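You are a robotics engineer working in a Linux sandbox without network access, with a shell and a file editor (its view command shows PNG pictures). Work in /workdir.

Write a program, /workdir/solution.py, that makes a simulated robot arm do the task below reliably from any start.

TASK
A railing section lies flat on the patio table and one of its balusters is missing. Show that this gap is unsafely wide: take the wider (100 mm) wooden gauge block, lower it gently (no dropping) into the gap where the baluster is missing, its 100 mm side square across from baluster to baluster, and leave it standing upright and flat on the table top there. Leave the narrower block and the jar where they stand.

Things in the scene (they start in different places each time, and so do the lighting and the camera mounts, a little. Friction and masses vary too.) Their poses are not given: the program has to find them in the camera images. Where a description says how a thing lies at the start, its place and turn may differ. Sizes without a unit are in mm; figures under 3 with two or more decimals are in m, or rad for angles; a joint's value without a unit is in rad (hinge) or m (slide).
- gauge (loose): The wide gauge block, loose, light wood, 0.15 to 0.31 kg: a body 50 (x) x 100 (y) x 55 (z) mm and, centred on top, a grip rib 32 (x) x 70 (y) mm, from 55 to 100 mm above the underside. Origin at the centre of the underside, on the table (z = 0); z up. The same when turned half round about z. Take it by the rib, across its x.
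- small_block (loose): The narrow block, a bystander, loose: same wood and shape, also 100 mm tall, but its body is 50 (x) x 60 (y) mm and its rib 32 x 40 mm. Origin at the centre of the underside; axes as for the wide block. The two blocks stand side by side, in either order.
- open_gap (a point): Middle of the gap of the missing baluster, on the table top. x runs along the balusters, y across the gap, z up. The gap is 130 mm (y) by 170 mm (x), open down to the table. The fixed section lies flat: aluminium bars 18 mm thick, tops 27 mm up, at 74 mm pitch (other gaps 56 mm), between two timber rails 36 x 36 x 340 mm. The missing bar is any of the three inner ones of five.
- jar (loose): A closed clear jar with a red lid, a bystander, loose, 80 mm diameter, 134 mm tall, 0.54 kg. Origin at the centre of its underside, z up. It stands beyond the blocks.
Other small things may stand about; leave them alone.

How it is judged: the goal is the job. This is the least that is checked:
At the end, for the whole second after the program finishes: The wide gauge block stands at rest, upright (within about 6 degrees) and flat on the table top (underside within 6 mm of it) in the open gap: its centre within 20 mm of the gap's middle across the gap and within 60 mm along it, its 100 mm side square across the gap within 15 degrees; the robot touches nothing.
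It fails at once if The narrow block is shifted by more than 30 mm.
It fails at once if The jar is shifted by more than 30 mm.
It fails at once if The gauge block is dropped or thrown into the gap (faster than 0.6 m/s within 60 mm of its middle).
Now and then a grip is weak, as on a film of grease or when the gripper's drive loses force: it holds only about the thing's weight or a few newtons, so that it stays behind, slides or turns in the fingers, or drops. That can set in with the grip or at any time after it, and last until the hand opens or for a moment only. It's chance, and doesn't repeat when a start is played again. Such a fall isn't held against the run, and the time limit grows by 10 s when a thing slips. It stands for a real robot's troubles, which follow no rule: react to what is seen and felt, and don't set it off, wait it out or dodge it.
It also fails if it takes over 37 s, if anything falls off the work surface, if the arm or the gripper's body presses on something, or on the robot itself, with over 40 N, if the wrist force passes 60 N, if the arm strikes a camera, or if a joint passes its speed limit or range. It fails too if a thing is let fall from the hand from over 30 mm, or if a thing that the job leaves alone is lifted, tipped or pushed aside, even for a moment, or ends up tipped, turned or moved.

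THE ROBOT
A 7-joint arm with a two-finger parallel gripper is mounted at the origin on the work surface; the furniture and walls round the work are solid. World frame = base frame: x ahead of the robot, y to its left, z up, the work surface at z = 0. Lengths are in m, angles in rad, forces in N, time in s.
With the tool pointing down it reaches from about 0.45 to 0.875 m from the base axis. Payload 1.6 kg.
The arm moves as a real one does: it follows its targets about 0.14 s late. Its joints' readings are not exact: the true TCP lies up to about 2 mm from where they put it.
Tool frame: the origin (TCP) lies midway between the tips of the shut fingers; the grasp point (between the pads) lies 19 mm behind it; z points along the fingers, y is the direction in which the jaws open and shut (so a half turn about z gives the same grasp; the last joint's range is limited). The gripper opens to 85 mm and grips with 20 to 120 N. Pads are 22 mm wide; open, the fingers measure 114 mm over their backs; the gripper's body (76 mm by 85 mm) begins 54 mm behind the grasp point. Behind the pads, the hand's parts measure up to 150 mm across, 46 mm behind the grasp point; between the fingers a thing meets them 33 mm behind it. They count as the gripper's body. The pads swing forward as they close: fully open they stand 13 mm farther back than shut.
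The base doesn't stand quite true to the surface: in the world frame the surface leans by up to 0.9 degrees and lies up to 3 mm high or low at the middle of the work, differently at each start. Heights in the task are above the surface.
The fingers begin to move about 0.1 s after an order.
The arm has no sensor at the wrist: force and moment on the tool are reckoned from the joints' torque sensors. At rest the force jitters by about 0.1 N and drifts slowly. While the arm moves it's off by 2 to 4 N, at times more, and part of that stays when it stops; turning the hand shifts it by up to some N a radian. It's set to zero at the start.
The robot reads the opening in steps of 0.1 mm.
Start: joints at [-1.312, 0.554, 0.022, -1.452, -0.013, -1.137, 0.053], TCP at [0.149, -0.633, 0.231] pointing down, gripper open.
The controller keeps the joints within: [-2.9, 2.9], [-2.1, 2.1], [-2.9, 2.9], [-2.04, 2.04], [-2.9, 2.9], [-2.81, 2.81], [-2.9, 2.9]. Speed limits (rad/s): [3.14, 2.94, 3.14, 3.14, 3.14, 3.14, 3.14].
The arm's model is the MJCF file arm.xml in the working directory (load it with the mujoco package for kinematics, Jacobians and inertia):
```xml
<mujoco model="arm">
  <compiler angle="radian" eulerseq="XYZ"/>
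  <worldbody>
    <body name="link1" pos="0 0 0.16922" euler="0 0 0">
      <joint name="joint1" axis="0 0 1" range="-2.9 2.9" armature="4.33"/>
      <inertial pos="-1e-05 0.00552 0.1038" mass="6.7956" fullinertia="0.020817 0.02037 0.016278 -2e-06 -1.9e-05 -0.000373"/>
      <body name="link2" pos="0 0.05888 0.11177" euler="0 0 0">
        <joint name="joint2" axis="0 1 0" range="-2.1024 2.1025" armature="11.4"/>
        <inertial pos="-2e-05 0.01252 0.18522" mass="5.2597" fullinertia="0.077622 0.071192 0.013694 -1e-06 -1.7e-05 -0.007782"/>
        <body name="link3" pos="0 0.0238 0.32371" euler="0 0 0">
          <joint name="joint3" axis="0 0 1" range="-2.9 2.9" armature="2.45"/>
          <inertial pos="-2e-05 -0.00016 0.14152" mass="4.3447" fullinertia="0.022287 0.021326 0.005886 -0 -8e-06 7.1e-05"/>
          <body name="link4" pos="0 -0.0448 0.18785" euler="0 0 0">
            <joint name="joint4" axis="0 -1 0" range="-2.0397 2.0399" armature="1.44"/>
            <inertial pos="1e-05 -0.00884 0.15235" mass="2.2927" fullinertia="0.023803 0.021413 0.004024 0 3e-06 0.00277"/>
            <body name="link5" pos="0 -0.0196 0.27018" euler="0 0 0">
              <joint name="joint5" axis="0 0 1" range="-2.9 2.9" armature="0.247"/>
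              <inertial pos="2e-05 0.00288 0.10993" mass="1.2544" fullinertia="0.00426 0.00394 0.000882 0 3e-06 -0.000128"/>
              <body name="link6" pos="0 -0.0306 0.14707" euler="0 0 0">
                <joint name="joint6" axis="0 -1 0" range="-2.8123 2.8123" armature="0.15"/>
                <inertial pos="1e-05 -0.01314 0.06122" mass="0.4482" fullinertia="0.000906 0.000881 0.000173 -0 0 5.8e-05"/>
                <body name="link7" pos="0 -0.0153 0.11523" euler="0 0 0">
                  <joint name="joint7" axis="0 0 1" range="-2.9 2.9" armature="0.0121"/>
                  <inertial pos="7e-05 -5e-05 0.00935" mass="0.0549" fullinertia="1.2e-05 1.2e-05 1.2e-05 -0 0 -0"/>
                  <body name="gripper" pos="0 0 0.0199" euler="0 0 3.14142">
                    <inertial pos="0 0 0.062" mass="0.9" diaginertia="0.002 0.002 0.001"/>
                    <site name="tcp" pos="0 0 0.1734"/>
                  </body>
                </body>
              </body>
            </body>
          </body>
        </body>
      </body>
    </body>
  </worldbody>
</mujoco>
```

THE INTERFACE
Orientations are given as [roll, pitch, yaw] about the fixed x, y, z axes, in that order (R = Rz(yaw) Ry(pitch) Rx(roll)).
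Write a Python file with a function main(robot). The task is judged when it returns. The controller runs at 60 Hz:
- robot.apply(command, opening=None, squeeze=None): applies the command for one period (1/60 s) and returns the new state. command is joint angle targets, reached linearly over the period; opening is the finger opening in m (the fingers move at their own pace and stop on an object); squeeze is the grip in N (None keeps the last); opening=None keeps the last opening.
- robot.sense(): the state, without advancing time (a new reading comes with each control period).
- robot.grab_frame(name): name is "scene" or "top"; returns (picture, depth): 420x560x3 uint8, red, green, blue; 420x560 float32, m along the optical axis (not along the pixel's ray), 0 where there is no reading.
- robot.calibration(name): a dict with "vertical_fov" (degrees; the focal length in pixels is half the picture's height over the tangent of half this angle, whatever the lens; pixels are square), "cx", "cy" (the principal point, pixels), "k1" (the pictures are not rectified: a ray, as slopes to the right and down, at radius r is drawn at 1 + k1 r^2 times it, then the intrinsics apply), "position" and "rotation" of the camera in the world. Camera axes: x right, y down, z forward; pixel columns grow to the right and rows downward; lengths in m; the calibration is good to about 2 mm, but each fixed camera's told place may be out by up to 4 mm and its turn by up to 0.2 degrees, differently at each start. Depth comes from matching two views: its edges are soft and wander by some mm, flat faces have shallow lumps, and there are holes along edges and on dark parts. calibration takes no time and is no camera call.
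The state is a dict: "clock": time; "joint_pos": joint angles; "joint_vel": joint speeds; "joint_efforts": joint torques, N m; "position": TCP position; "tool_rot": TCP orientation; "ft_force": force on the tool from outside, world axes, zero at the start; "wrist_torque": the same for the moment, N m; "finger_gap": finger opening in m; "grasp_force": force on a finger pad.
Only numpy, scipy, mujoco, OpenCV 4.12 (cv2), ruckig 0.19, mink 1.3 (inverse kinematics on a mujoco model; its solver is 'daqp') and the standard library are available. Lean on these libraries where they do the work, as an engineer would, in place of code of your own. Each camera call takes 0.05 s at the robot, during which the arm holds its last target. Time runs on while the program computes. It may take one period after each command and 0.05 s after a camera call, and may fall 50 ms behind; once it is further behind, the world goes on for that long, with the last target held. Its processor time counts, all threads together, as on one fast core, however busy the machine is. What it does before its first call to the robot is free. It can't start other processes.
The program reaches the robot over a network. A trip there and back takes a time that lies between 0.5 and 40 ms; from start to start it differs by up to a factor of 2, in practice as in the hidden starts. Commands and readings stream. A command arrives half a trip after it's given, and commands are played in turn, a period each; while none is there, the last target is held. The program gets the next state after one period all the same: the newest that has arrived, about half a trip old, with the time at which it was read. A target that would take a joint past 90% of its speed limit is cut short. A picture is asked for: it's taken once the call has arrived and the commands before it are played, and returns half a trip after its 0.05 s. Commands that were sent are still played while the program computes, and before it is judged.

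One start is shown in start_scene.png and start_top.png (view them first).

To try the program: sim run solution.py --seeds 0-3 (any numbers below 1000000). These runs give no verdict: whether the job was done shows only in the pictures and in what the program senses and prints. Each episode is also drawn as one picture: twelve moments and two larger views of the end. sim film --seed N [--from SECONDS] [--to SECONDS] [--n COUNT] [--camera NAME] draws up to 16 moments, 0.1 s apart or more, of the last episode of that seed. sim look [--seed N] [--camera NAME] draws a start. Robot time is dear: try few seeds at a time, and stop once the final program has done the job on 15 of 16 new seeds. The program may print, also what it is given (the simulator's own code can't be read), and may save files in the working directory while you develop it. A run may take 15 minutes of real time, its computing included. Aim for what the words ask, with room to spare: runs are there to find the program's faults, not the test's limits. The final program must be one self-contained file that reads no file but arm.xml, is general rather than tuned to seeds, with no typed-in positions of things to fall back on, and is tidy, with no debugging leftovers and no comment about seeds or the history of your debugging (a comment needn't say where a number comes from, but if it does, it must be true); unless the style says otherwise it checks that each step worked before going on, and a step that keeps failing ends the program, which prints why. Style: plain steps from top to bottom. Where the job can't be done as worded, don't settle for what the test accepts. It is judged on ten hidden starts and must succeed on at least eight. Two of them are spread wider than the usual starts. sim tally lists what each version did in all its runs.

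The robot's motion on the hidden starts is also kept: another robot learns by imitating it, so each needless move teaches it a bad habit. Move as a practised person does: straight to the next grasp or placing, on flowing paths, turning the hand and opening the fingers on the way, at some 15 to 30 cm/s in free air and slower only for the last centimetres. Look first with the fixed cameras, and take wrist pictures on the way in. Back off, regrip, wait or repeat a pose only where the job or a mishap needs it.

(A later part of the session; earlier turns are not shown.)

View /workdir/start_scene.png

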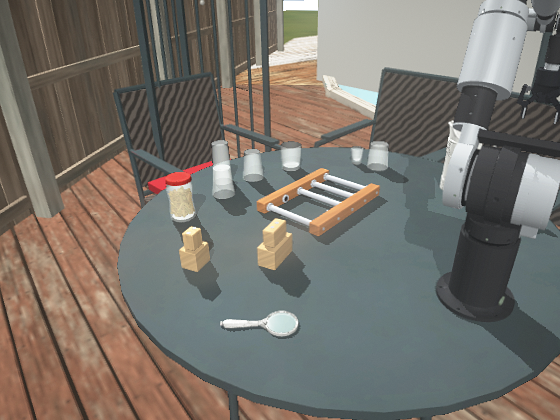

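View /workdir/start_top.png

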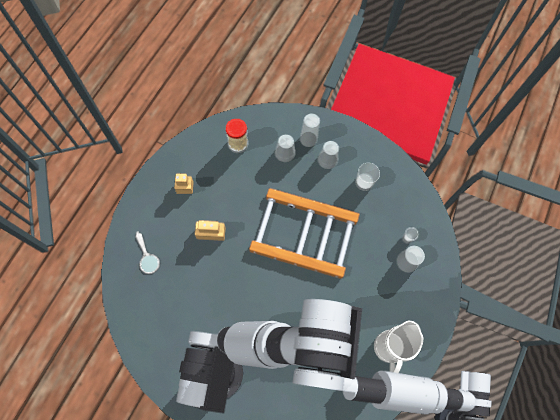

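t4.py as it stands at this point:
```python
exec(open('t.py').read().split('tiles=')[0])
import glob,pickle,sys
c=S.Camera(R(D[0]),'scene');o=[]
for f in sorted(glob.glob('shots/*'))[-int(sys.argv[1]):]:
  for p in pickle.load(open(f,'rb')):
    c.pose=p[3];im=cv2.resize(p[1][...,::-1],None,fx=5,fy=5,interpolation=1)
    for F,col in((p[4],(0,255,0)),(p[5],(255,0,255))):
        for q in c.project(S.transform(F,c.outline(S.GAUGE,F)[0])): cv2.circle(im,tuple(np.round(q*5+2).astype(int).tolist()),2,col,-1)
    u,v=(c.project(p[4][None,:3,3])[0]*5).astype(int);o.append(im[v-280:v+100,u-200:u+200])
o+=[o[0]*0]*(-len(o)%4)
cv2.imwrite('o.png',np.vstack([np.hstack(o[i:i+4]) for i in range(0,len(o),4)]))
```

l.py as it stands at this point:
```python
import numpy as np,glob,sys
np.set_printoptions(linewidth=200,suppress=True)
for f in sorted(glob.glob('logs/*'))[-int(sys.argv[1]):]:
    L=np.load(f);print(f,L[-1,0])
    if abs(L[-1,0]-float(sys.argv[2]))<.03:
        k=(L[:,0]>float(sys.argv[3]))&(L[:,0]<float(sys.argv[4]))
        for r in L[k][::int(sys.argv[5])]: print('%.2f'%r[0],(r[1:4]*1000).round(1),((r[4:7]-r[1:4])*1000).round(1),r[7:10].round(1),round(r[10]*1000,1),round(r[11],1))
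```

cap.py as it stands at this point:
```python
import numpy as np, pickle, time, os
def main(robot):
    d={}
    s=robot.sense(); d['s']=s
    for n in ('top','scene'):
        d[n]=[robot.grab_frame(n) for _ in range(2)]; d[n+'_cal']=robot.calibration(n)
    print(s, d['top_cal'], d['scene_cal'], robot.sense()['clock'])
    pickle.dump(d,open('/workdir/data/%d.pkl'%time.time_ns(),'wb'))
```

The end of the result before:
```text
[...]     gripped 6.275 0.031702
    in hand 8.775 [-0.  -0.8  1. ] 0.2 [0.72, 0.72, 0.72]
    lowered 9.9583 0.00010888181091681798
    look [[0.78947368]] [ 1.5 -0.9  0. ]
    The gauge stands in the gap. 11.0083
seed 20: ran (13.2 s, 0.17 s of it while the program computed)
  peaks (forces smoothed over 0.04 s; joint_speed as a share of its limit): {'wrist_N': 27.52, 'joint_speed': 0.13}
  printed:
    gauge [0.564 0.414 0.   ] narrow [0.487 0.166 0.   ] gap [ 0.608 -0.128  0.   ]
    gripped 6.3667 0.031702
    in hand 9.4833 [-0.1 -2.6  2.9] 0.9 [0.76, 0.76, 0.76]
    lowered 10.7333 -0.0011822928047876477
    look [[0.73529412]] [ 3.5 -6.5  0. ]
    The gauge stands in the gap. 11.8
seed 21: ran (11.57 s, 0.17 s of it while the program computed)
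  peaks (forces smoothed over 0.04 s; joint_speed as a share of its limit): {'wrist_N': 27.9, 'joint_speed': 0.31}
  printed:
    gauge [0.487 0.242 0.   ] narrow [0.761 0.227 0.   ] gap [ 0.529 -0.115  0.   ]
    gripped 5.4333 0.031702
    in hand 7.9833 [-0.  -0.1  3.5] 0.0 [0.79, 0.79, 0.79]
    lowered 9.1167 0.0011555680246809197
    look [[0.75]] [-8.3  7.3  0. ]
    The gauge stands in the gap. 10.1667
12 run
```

```bash
cd /workdir; python t4.py 11; python - <<'E'
import numpy as np,glob
for f in sorted(glob.glob('logs/*'))[-11:]:
    L=np.load(f);F=np.linalg.norm(L[:,7:10],axis=1);i=F.argmax();print(L[-1,0].round(2),L[i,0].round(2),L[i,7:10].round(1),L[i,10].round(4))
E
python l.py 11 9.54 4.8 5.4 1|grep -v logs; python l.py 11 9.54 8.1 8.8 1|grep -v logs; ls pics | tail -30
```

View /workdir/o.png

```text
9.28 8.31 [-5.3  6.3 38.7] 0.0317
9.54 8.49 [-0.7  6.4 45.7] 0.0317
10.68 9.69 [-6.9  4.9 38.2] 0.0317
10.88 5.63 [-1.8 -4.3 24.2] 0.0317
10.77 9.72 [-4.   7.4 28.8] 0.0317
12.07 11.07 [-5.2  4.4 31.8] 0.0317
13.41 10.16 [-5.   4.6 32.4] 0.0317
11.1 10.08 [-2.3  3.2 43.9] 0.0317
11.01 10.02 [-6.   4.7 39.2] 0.0317
11.8 10.8 [-4.5  5.7 31.4] 0.0317
10.17 9.13 [-2.5  3.2 32.5] 0.0317
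4.81 [536.3 127.8  61. ] [-0.2 -0.   0.8] [1.7 0.1 0.4] 62.0 0.0
4.83 [536.3 127.8  61. ] [-0.1 -0.   0.6] [1.8 0.1 0.5] 62.0 0.0
4.84 [536.3 127.8  61. ] [-0.1 -0.1  0.5] [1.8 0.1 0.6] 60.6 0.0
4.86 [536.3 127.8  61. ] [-0.  -0.1  0.4] [ 1.7 -0.   0.7] 58.4 0.0
4.88 [536.3 127.8  61. ] [ 0.1 -0.1  0.4] [1.9 0.1 0.7] 56.1 0.0
4.89 [536.3 127.8  61. ] [ 0.1 -0.   0.4] [ 1.9 -0.   0.9] 53.7 0.0
4.91 [536.3 127.8  61. ] [ 0.2 -0.   0.4] [1.8 0.2 0.9] 51.3 0.0
4.92 [536.3 127.8  61. ] [0.2 0.  0.4] [1.6 0.1 0.7] 48.9 0.0
4.94 [536.3 127.8  61. ] [0.2 0.  0.4] [1.8 0.1 0.7] 46.3 0.0
4.96 [536.3 127.8  61. ] [0.2 0.  0.4] [1.8 0.1 0.6] 43.8 0.0
4.97 [536.3 127.8  61. ] [0.2 0.  0.4] [ 1.7 -0.1  0.7] 41.4 0.0
4.99 [536.3 127.8  61. ] [0.2 0.1 0.4] [1.7 0.1 0.7] 38.8 0.0
5.01 [536.3 127.8  61. ] [0.5 0.2 0.5] [2.5 1.  2.2] 36.3 0.6
5.03 [536.3 127.8  61. ] [0.5 0.2 0.4] [2.6 0.7 1. ] 33.8 0.4
5.04 [536.3 127.8  61. ] [0.4 0.1 0.4] [-5.4 -2.1 25.1] 31.7 30.3
5.06 [536.3 127.8  61. ] [0.5 0.2 0.5] [2.  0.2 1.4] 31.7 30.6
5.08 [536.3 127.8  61.1] [0.6 0.2 0.4] [3.1 0.6 3. ] 31.7 30.9
5.09 [536.3 127.8  61.2] [0.5 0.2 0.3] [1.7 1.  5.7] 31.7 31.3
5.11 [536.3 127.8  61.4] [0.5 0.2 0. ] [1.8 0.6 5.9] 31.7 31.4
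5.12 [536.3 127.8  61.8] [ 0.5  0.2 -0.3] [1.8 0.8 5.7] 31.7 31.4
5.14 [536.3 127.8  62.4] [ 0.5  0.2 -0.9] [1.7 0.8 5.6] 31.7 31.4
5.16 [536.3 127.8  63.1] [ 0.6  0.2 -1.6] [2.1 0.3 5.5] 31.7 31.3
5.17 [536.3 127.8  64.1] [ 0.5  0.2 -2.6] [2.4 0.3 4.9] 31.7 31.3
5.19 [536.3 127.8  65.3] [ 0.5  0.1 -3.8] [2.8 0.4 4.3] 31.7 31.2
5.21 [536.3 127.8  66.7] [ 0.5  0.1 -5.2] [2.5 0.4 4. ] 31.7 31.1
5.22 [536.3 127.8  68.4] [ 0.4  0.1 -6.9] [2.6 0.2 3.4] 31.7 31.1
5.24 [536.3 127.8  70.3] [ 0.4  0.1 -8.8] [3.  0.2 1.3] 31.7 30.8
5.26 [536.3 127.8  72.4] [  0.1   0.  -10.9] [ 2.2  0.1 -1.1] 31.7 30.5
5.28 [536.3 127.8  74.7] [ -0.3  -0.1 -13.1] [ 1.8  0.  -2.1] 31.7 30.5
5.29 [536.3 127.8  77.3] [ -0.7  -0.2 -15.4] [ 2.1  0.1 -2.3] 31.7 30.5
5.31 [536.3 127.8  80.1] [ -1.2  -0.3 -17.9] [ 1.3  0.2 -2.5] 31.7 30.5
5.33 [536.3 127.7  83.1] [ -1.6  -0.4 -20.3] [ 0.8 -0.2 -3.2] 31.7 30.5
5.34 [536.3 127.7  86.3] [ -2.   -0.4 -22.8] [ 0.7 -0.2 -3.2] 31.7 30.5
5.36 [536.3 127.5  89.7] [ -2.3  -0.3 -25.2] [ 0.6 -0.5 -3.3] 31.7 30.5
5.38 [536.3 127.3  93.4] [ -2.4  -0.2 -27.6] [ 0.8  0.  -3. ] 31.7 30.5
5.39 [536.2 127.   97.2] [ -2.4   0.1 -29.8] [ 0.6 -0.1 -3. ] 31.7 30.5
8.11 [ 413.3 -185.9   63.6] [0.1 0.2 3.5] [ 0.1 -0.4 -1.4] 31.7 30.4
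8.12 [ 413.3 -185.9   63.2] [0.2 0.1 3.6] [ 0.  -0.7 -1.4] 31.7 30.4
8.14 [ 413.3 -185.9   62.9] [0.2 0.1 3.7] [ 0.2 -0.7 -1.7] 31.7 30.4
8.16 [ 413.3 -185.9   62.6] [0.3 0.1 3.7] [ 0.3 -0.7 -1.3] 31.7 30.4
8.18 [ 413.3 -185.9   62.2] [0.3 0.  3.8] [ 0.4 -0.8 -1.4] 31.7 30.4
8.19 [ 413.3 -185.9   61.9] [0.4 0.  3.8] [ 0.2 -0.6 -1.5] 31.7 30.4
8.21 [ 413.3 -185.9   61.6] [0.4 0.  3.9] [ 0.3 -0.8 -1.7] 31.7 30.4
8.22 [ 413.3 -185.9   61.2] [0.4 0.  3.9] [ 0.3 -0.9 -1.5] 31.7 30.4
8.24 [ 413.3 -185.9   60.9] [ 0.4 -0.   3.9] [ 0.  -0.9 -1.5] 31.7 30.4
8.26 [ 413.3 -185.9   60.6] [ 0.4 -0.   3.9] [ 0.1 -1.1 -1.3] 31.7 30.4
8.28 [ 413.3 -185.9   60.2] [ 0.4 -0.   3.8] [ 0.3 -1.2 -1.2] 31.7 30.4
8.29 [ 413.3 -185.9   59.9] [ 0.4 -0.   3.8] [ 0.4 -1.3 -1.3] 31.7 30.4
8.31 [ 413.3 -185.9   59.6] [ 0.4 -0.   3.8] [ 0.4 -1.2 -1.5] 31.7 30.4
8.32 [ 413.3 -185.9   59.2] [ 0.4 -0.   3.8] [ 0.4 -1.4 -1.5] 31.7 30.4
8.34 [ 413.3 -185.9   58.9] [ 0.3 -0.   3.7] [ 0.2 -1.2 -1.5] 31.7 30.4
8.36 [ 413.3 -185.9   58.6] [ 0.3 -0.   3.7] [ 0.1 -1.4 -1.6] 31.7 30.4
8.38 [ 413.3 -185.9   58.2] [ 0.3 -0.   3.6] [-0.  -1.4 -1.6] 31.7 30.4
8.39 [ 413.3 -185.9   57.9] [ 0.3 -0.   3.6] [-0.2 -1.4 -1.5] 31.7 30.4
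8.41 [ 413.3 -185.9   57.6] [ 0.2 -0.   3.6] [-0.1 -1.3 -1.5] 31.7 30.4
8.43 [ 413.3 -185.9   57.2] [0.2 0.  3.5] [-0.2 -1.2 -1.7] 31.7 30.4
8.44 [ 413.3 -185.9   56.9] [0.1 0.  3.5] [-0.5 -1.4 -1.7] 31.7 30.4
8.46 [ 413.3 -185.9   56.6] [ 0.1 -0.   3.5] [ 0.3  0.6 18.9] 31.7 33.4
8.47 [ 413.3 -185.9   60.6] [ 0.2 -0.  -0.6] [-0.5  4.5 40.1] 31.7 35.5
8.49 [ 413.3 -185.9   60.6] [ 0.3 -0.  -0.6] [-0.7  6.4 45.7] 31.7 36.2
8.51 [ 413.3 -185.9   60.6] [ 0.3 -0.  -0.6] [-1.2  6.7 40.6] 31.7 35.7
8.53 [ 413.3 -185.9   60.6] [ 0.3 -0.  -0.6] [-2.2  6.8 40.4] 31.7 35.5
8.54 [ 413.3 -185.9   60.6] [ 0.3 -0.  -0.6] [-2.   7.1 41.6] 31.7 35.7
8.56 [ 413.3 -185.9   60.6] [ 0.3 -0.1 -0.6] [-1.1  4.8 32.9] 31.7 34.7
8.57 [ 413.3 -185.9   60.6] [ 0.2 -0.2 -0.5] [-0.2  3.7 25.2] 31.7 33.8
8.59 [ 413.3 -185.9   60.6] [ 0.2 -0.1 -0.5] [-0.2  2.6 19.5] 31.7 33.1
8.61 [ 413.3 -185.9   60.6] [ 0.2 -0.1 -0.5] [-0.8  0.7 14.4] 31.7 32.5
8.62 [ 413.3 -185.9   60.6] [ 0.1 -0.1 -0.6] [-1.3  0.1 -0.1] 33.0 0.0
8.64 [ 413.3 -185.9   60.6] [ 0.3 -0.2 -0.6] [-0.2 -0.9 -0.1] 35.2 0.0
8.66 [ 413.3 -185.9   60.6] [ 0.3 -0.2 -0.6] [-0.2 -1.   0.6] 37.6 0.0
8.68 [ 413.3 -185.9   60.6] [ 0.3 -0.2 -0.6] [-0.5 -0.7 -0.1] 40.1 0.0
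8.69 [ 413.3 -185.9   60.6] [ 0.2 -0.1 -0.6] [-0.5 -0.8  0.4] 42.5 0.0
8.71 [ 413.3 -185.9   60.6] [ 0.2 -0.1 -0.6] [-0.4 -0.8  0.2] 44.9 0.0
8.72 [ 413.3 -185.9   60.6] [ 0.2 -0.2 -0.6] [-0.7 -0.8  0.2] 47.4 0.0
8.74 [ 413.3 -185.9   60.6] [ 0.2 -0.2 -0.6] [-0.6 -0.9  0.2] 49.9 0.0
8.76 [ 413.3 -185.9   60.6] [ 0.2 -0.3 -0.6] [-0.5 -1.   0.1] 52.4 0.0
8.78 [ 413.3 -185.9   60.6] [ 0.1 -0.3 -0.6] [-0.7 -0.8  0.1] 54.8 0.0
8.79 [ 413.3 -185.9   60.7] [ 0.1 -0.3 -0.7] [-0.5 -0.8  0.2] 57.2 0.0
film_12_0.png
film_12_1.png
film_12_2.png
film_12_3.png
film_18_2.png
film_18_3.png
film_18_4.png
film_18_5.png
film_18_6.png
film_18_7.png
film_30_10.png
film_30_11.png
film_30_12.png
film_30_13.png
film_30_14.png
film_30_15.png
film_30_16.png
film_30_17.png
film_30_18.png
film_30_19.png
film_30_20.png
film_30_21.png
```

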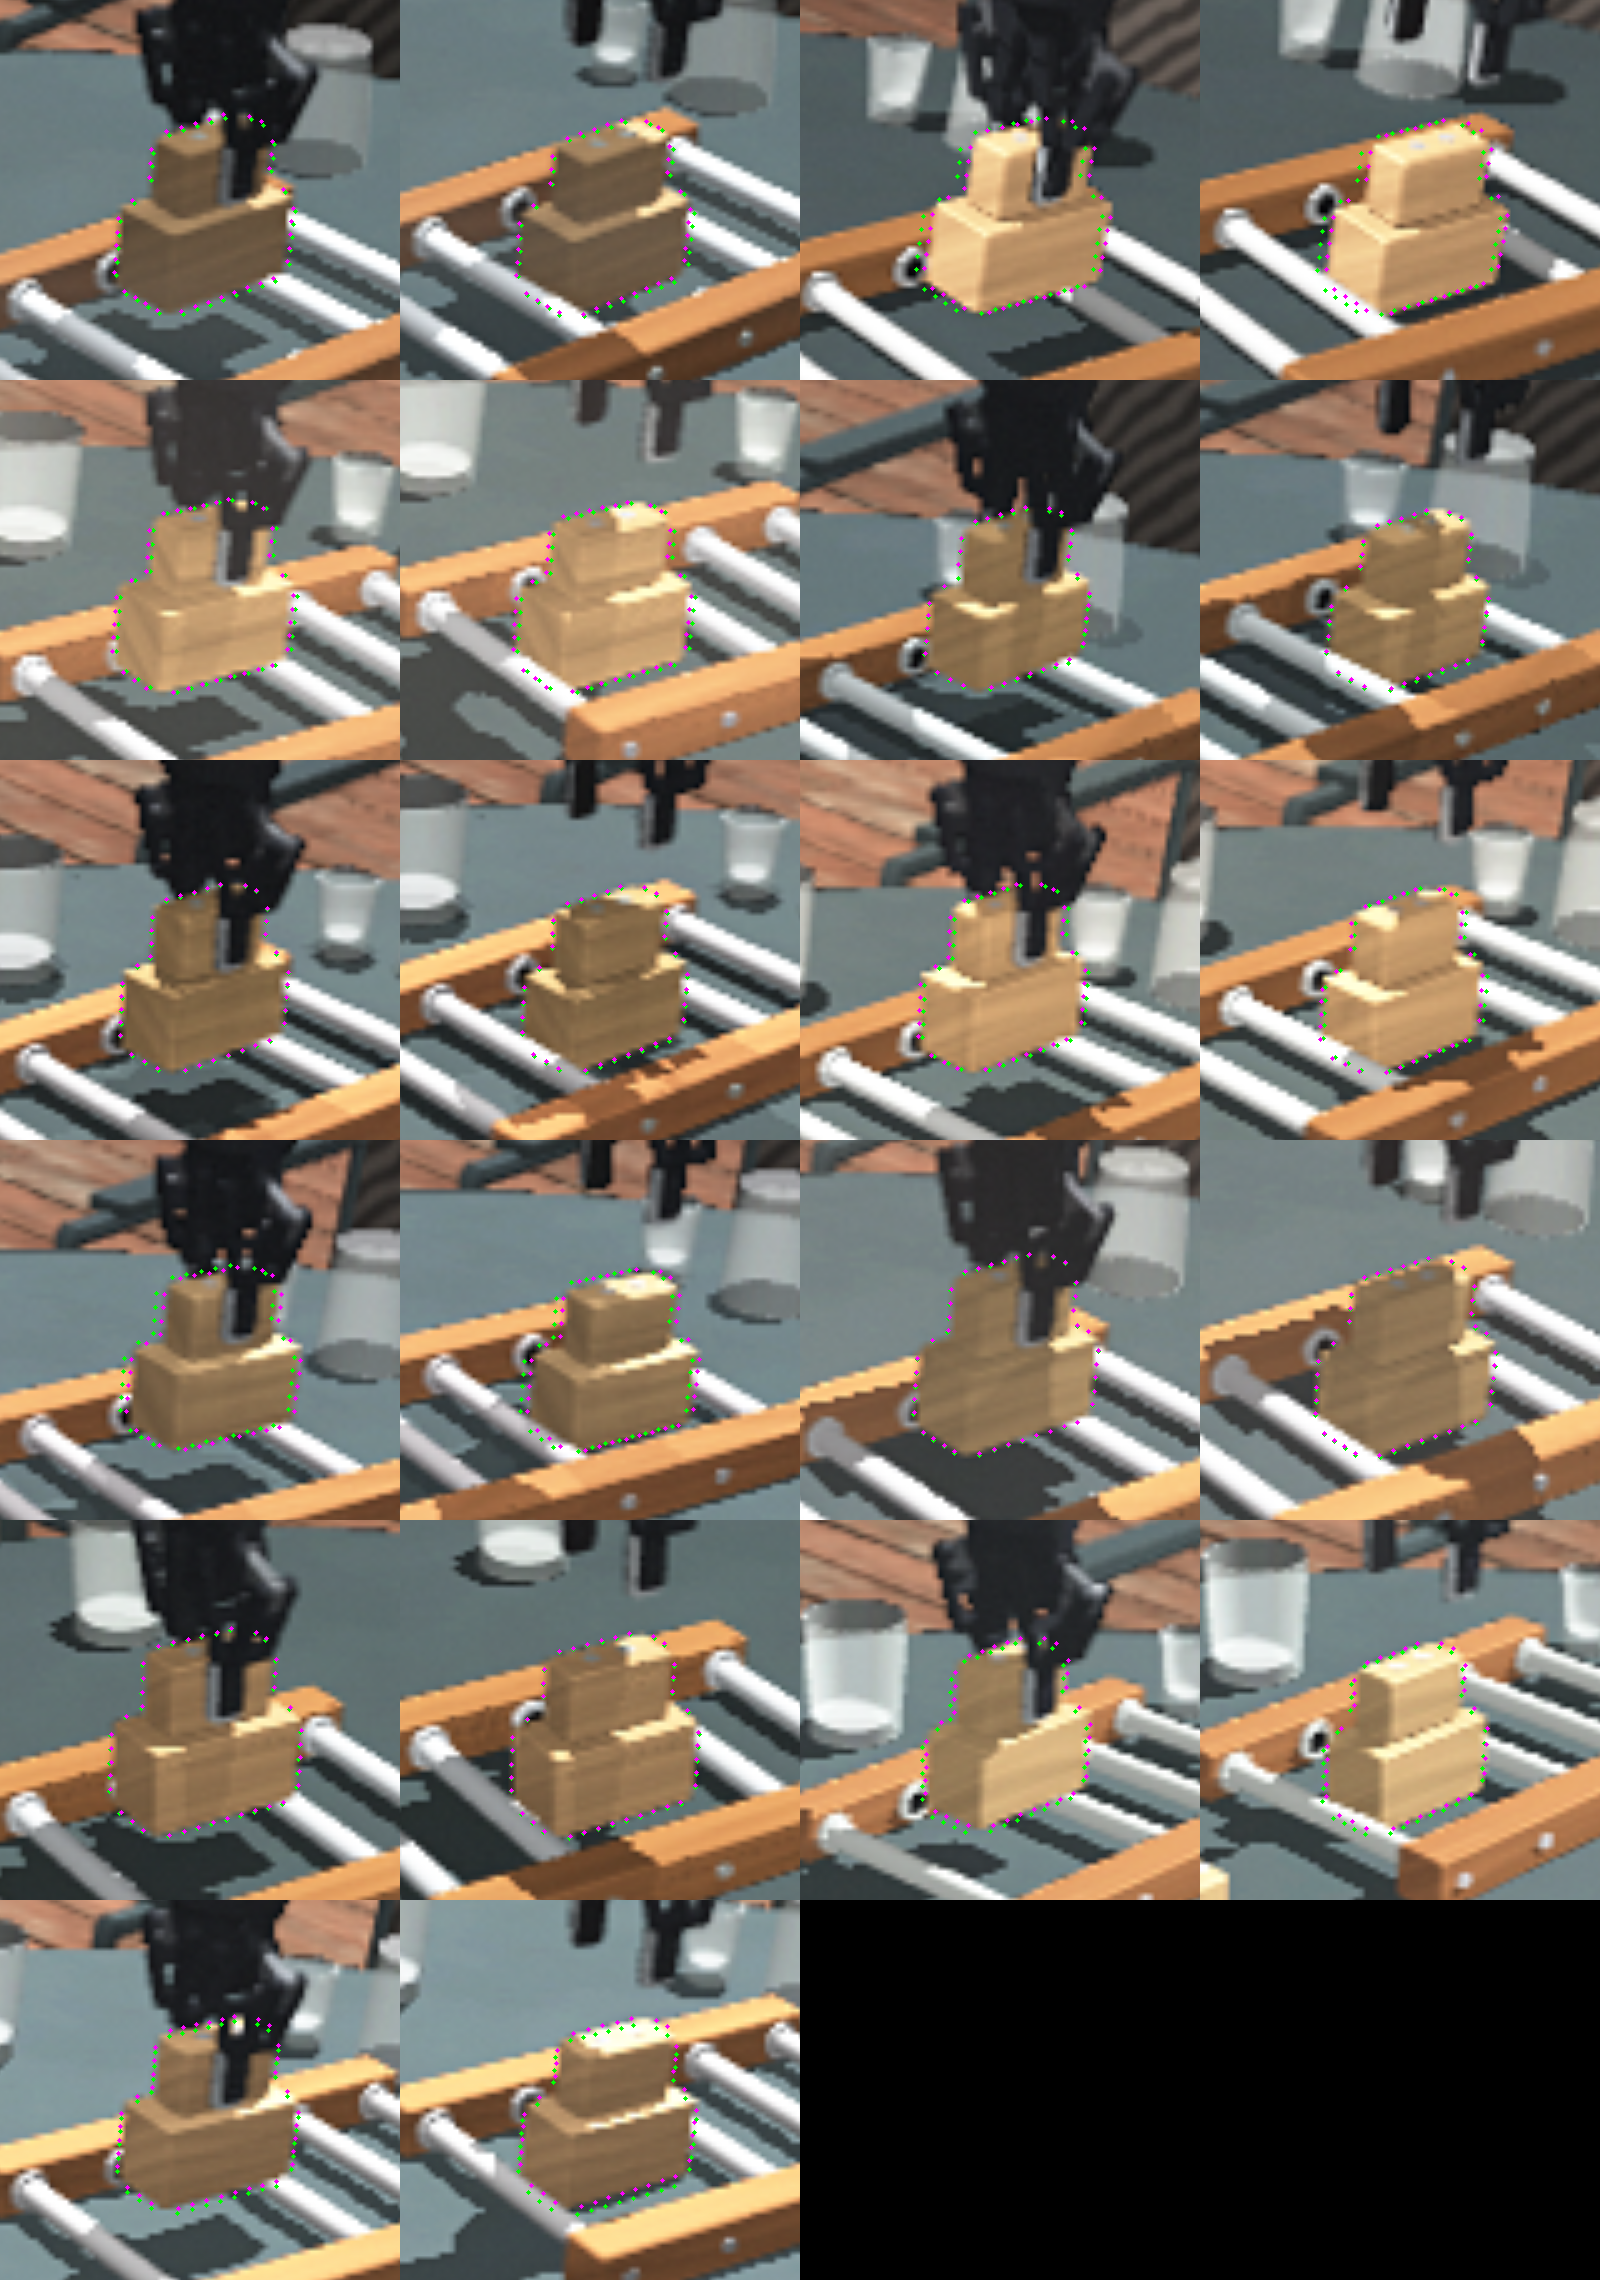

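```bash
cd /workdir; sed -i '/print(s,/d' cap.py; sim run cap.py --seeds 21 >/dev/null; sim run cap.py --seeds 14 > /dev/null;  sim run cap.py --seeds 22-35 >/dev/null; cat > t6.py <<'E'
exec(open('t.py').read().split('tiles=')[0])
for i,d in enumerate(D):
    r=R(d);cams=[S.Camera(r,n) for n in('top','scene')];S.find_table(cams);top=cams[0];wood=top.wood_points();print(i,end=' ')
    for rib in S.clusters(wood[wood[:,2]>.065],15)[:5]:
        m=rib[:,:2].mean(0);o=[]
        for sh in(S.GAUGE,S.NARROW):
            gs=[S.pose((*m,0),(0,0,y)) for y in np.arange(12)*np.pi/12];gs.sort(key=lambda g:-top.match_outline(sh,g,2)[3])
            o.append(max(S.fit_outlines([top],[(sh,g)],S.ON_TABLE,(5,3))[1][0,0] for g in gs[:3]).round(2).item())
        print(len(rib),m.round(2),o,end=' | ')
    print()
cv2.imwrite('o.png',np.vstack([np.hstack([d['top'][0][0][80:340,100:480,::-1] for d in D[i:i+4]]) for i in(8,12,16,20)]))
E
python t6.py
```

View /workdir/o.png

```text
0 238 [0.5 0.3] [1.0, 0.88] | 146 [0.74 0.23] [0.24, 0.31] | 128 [0.49 0.42] [0.39, 1.0] | 
1 224 [0.46 0.24] [1.0, 0.46] | 71 [0.76 0.28] [0.21, 0.71] | 55 [0.59 0.35] [0.31, 1.0] | 
2 134 [0.72 0.26] [0.21, 0.33] | 126 [0.57 0.2 ] [0.41, 1.0] | 120 [0.53 0.42] [1.0, 0.81] | 
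3 215 [0.58 0.2 ] [1.0, 0.38] | 146 [0.46 0.38] [0.35, 1.0] | 105 [0.77 0.29] [0.24, 0.58] | 
4 168 [0.46 0.37] [1.0, 0.8] | 126 [0.51 0.24] [0.5, 0.89] | 112 [0.7  0.31] [0.19, 0.13] | 
5 153 [0.47 0.31] [1.0, 0.88] | 116 [0.49 0.19] [0.54, 1.0] | 100 [0.73 0.28] [0.12, 0.47] | 
6 161 [0.58 0.13] [1.0, 0.85] | 117 [0.54 0.35] [0.54, 1.0] | 116 [0.76 0.29] [0.14, 0.72] | 
7 175 [0.59 0.16] [1.0, 0.89] | 100 [0.56 0.34] [0.55, 1.0] | 30 [0.7  0.29] [0.19, 0.44] | 18 [ 0.35 -0.2 ] [0.2, 0.14] | 
8 160 [0.48 0.24] [1.0, 0.84] | 92 [0.57 0.39] [0.47, 0.65] | 67 [0.73 0.22] [0.21, 0.6] | 
9 178 [0.62 0.33] [1.0, 0.76] | 124 [0.73 0.3 ] [0.17, 0.6] | 83 [0.59 0.22] [0.42, 0.94] | 
10 172 [0.63 0.21] [1.0, 0.81] | 82 [0.58 0.36] [0.38, 0.73] | 73 [0.75 0.22] [0.08, 0.65] | 
11 177 [0.55 0.41] [1.0, 0.89] | 120 [0.76 0.25] [0.19, 0.26] | 72 [0.51 0.23] [0.76, 0.94] | 23 [ 0.33 -0.22] [0.18, 0.12] | 
12 215 [0.59 0.33] [1.0, 0.29] | 91 [0.46 0.24] [0.46, 1.0] | 54 [0.72 0.21] [0.21, 0.6] | 
13 233 [0.53 0.26] [1.0, 0.81] | 105 [0.41 0.26] [0.54, 1.0] | 95 [0.71 0.19] [0.21, 0.6] | 
14 233 [0.53 0.31] [1.0, 0.8] | 110 [0.53 0.43] [0.58, 1.0] | 94 [0.75 0.22] [0.14, 0.68] | 
15 214 [0.48 0.48] [1.0, 0.8] | 94 [0.75 0.28] [0.16, 0.67] | 72 [0.57 0.22] [0.54, 0.69] | 
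16 259 [0.53 0.47] [1.0, 0.78] | 97 [0.47 0.26] [0.58, 1.0] | 91 [0.76 0.24] [0.12, 0.42] | 
17 186 [0.46 0.43] [1.0, 0.88] | 115 [0.72 0.24] [0.2, 0.44] | 106 [0.48 0.23] [0.62, 1.0] | 
18 181 [0.49 0.15] [1.0, 0.44] | 119 [0.76 0.32] [0.2, 0.6] | 74 [0.56 0.32] [0.43, 1.0] | 
19 186 [0.53 0.4 ] [1.0, 0.88] | 136 [0.43 0.26] [0.41, 0.85] | 127 [0.7  0.25] [0.2, 0.53] | 
20 182 [0.58 0.24] [1.0, 0.44] | 67 [0.55 0.37] [0.57, 1.0] | 56 [0.74 0.21] [0.25, 0.8] | 
21 181 [0.58 0.4 ] [1.0, 0.5] | 78 [0.76 0.2 ] [0.24, 0.63] | 77 [0.53 0.22] [0.42, 0.94] | 
22 180 [0.44 0.34] [1.0, 0.69] | 148 [0.45 0.18] [0.45, 0.77] | 71 [0.68 0.29] [0.2, 0.6] | 
23 222 [0.44 0.27] [1.0, 0.78] | 122 [0.55 0.19] [0.46, 1.0] | 86 [0.72 0.28] [0.19, 0.65] |
```

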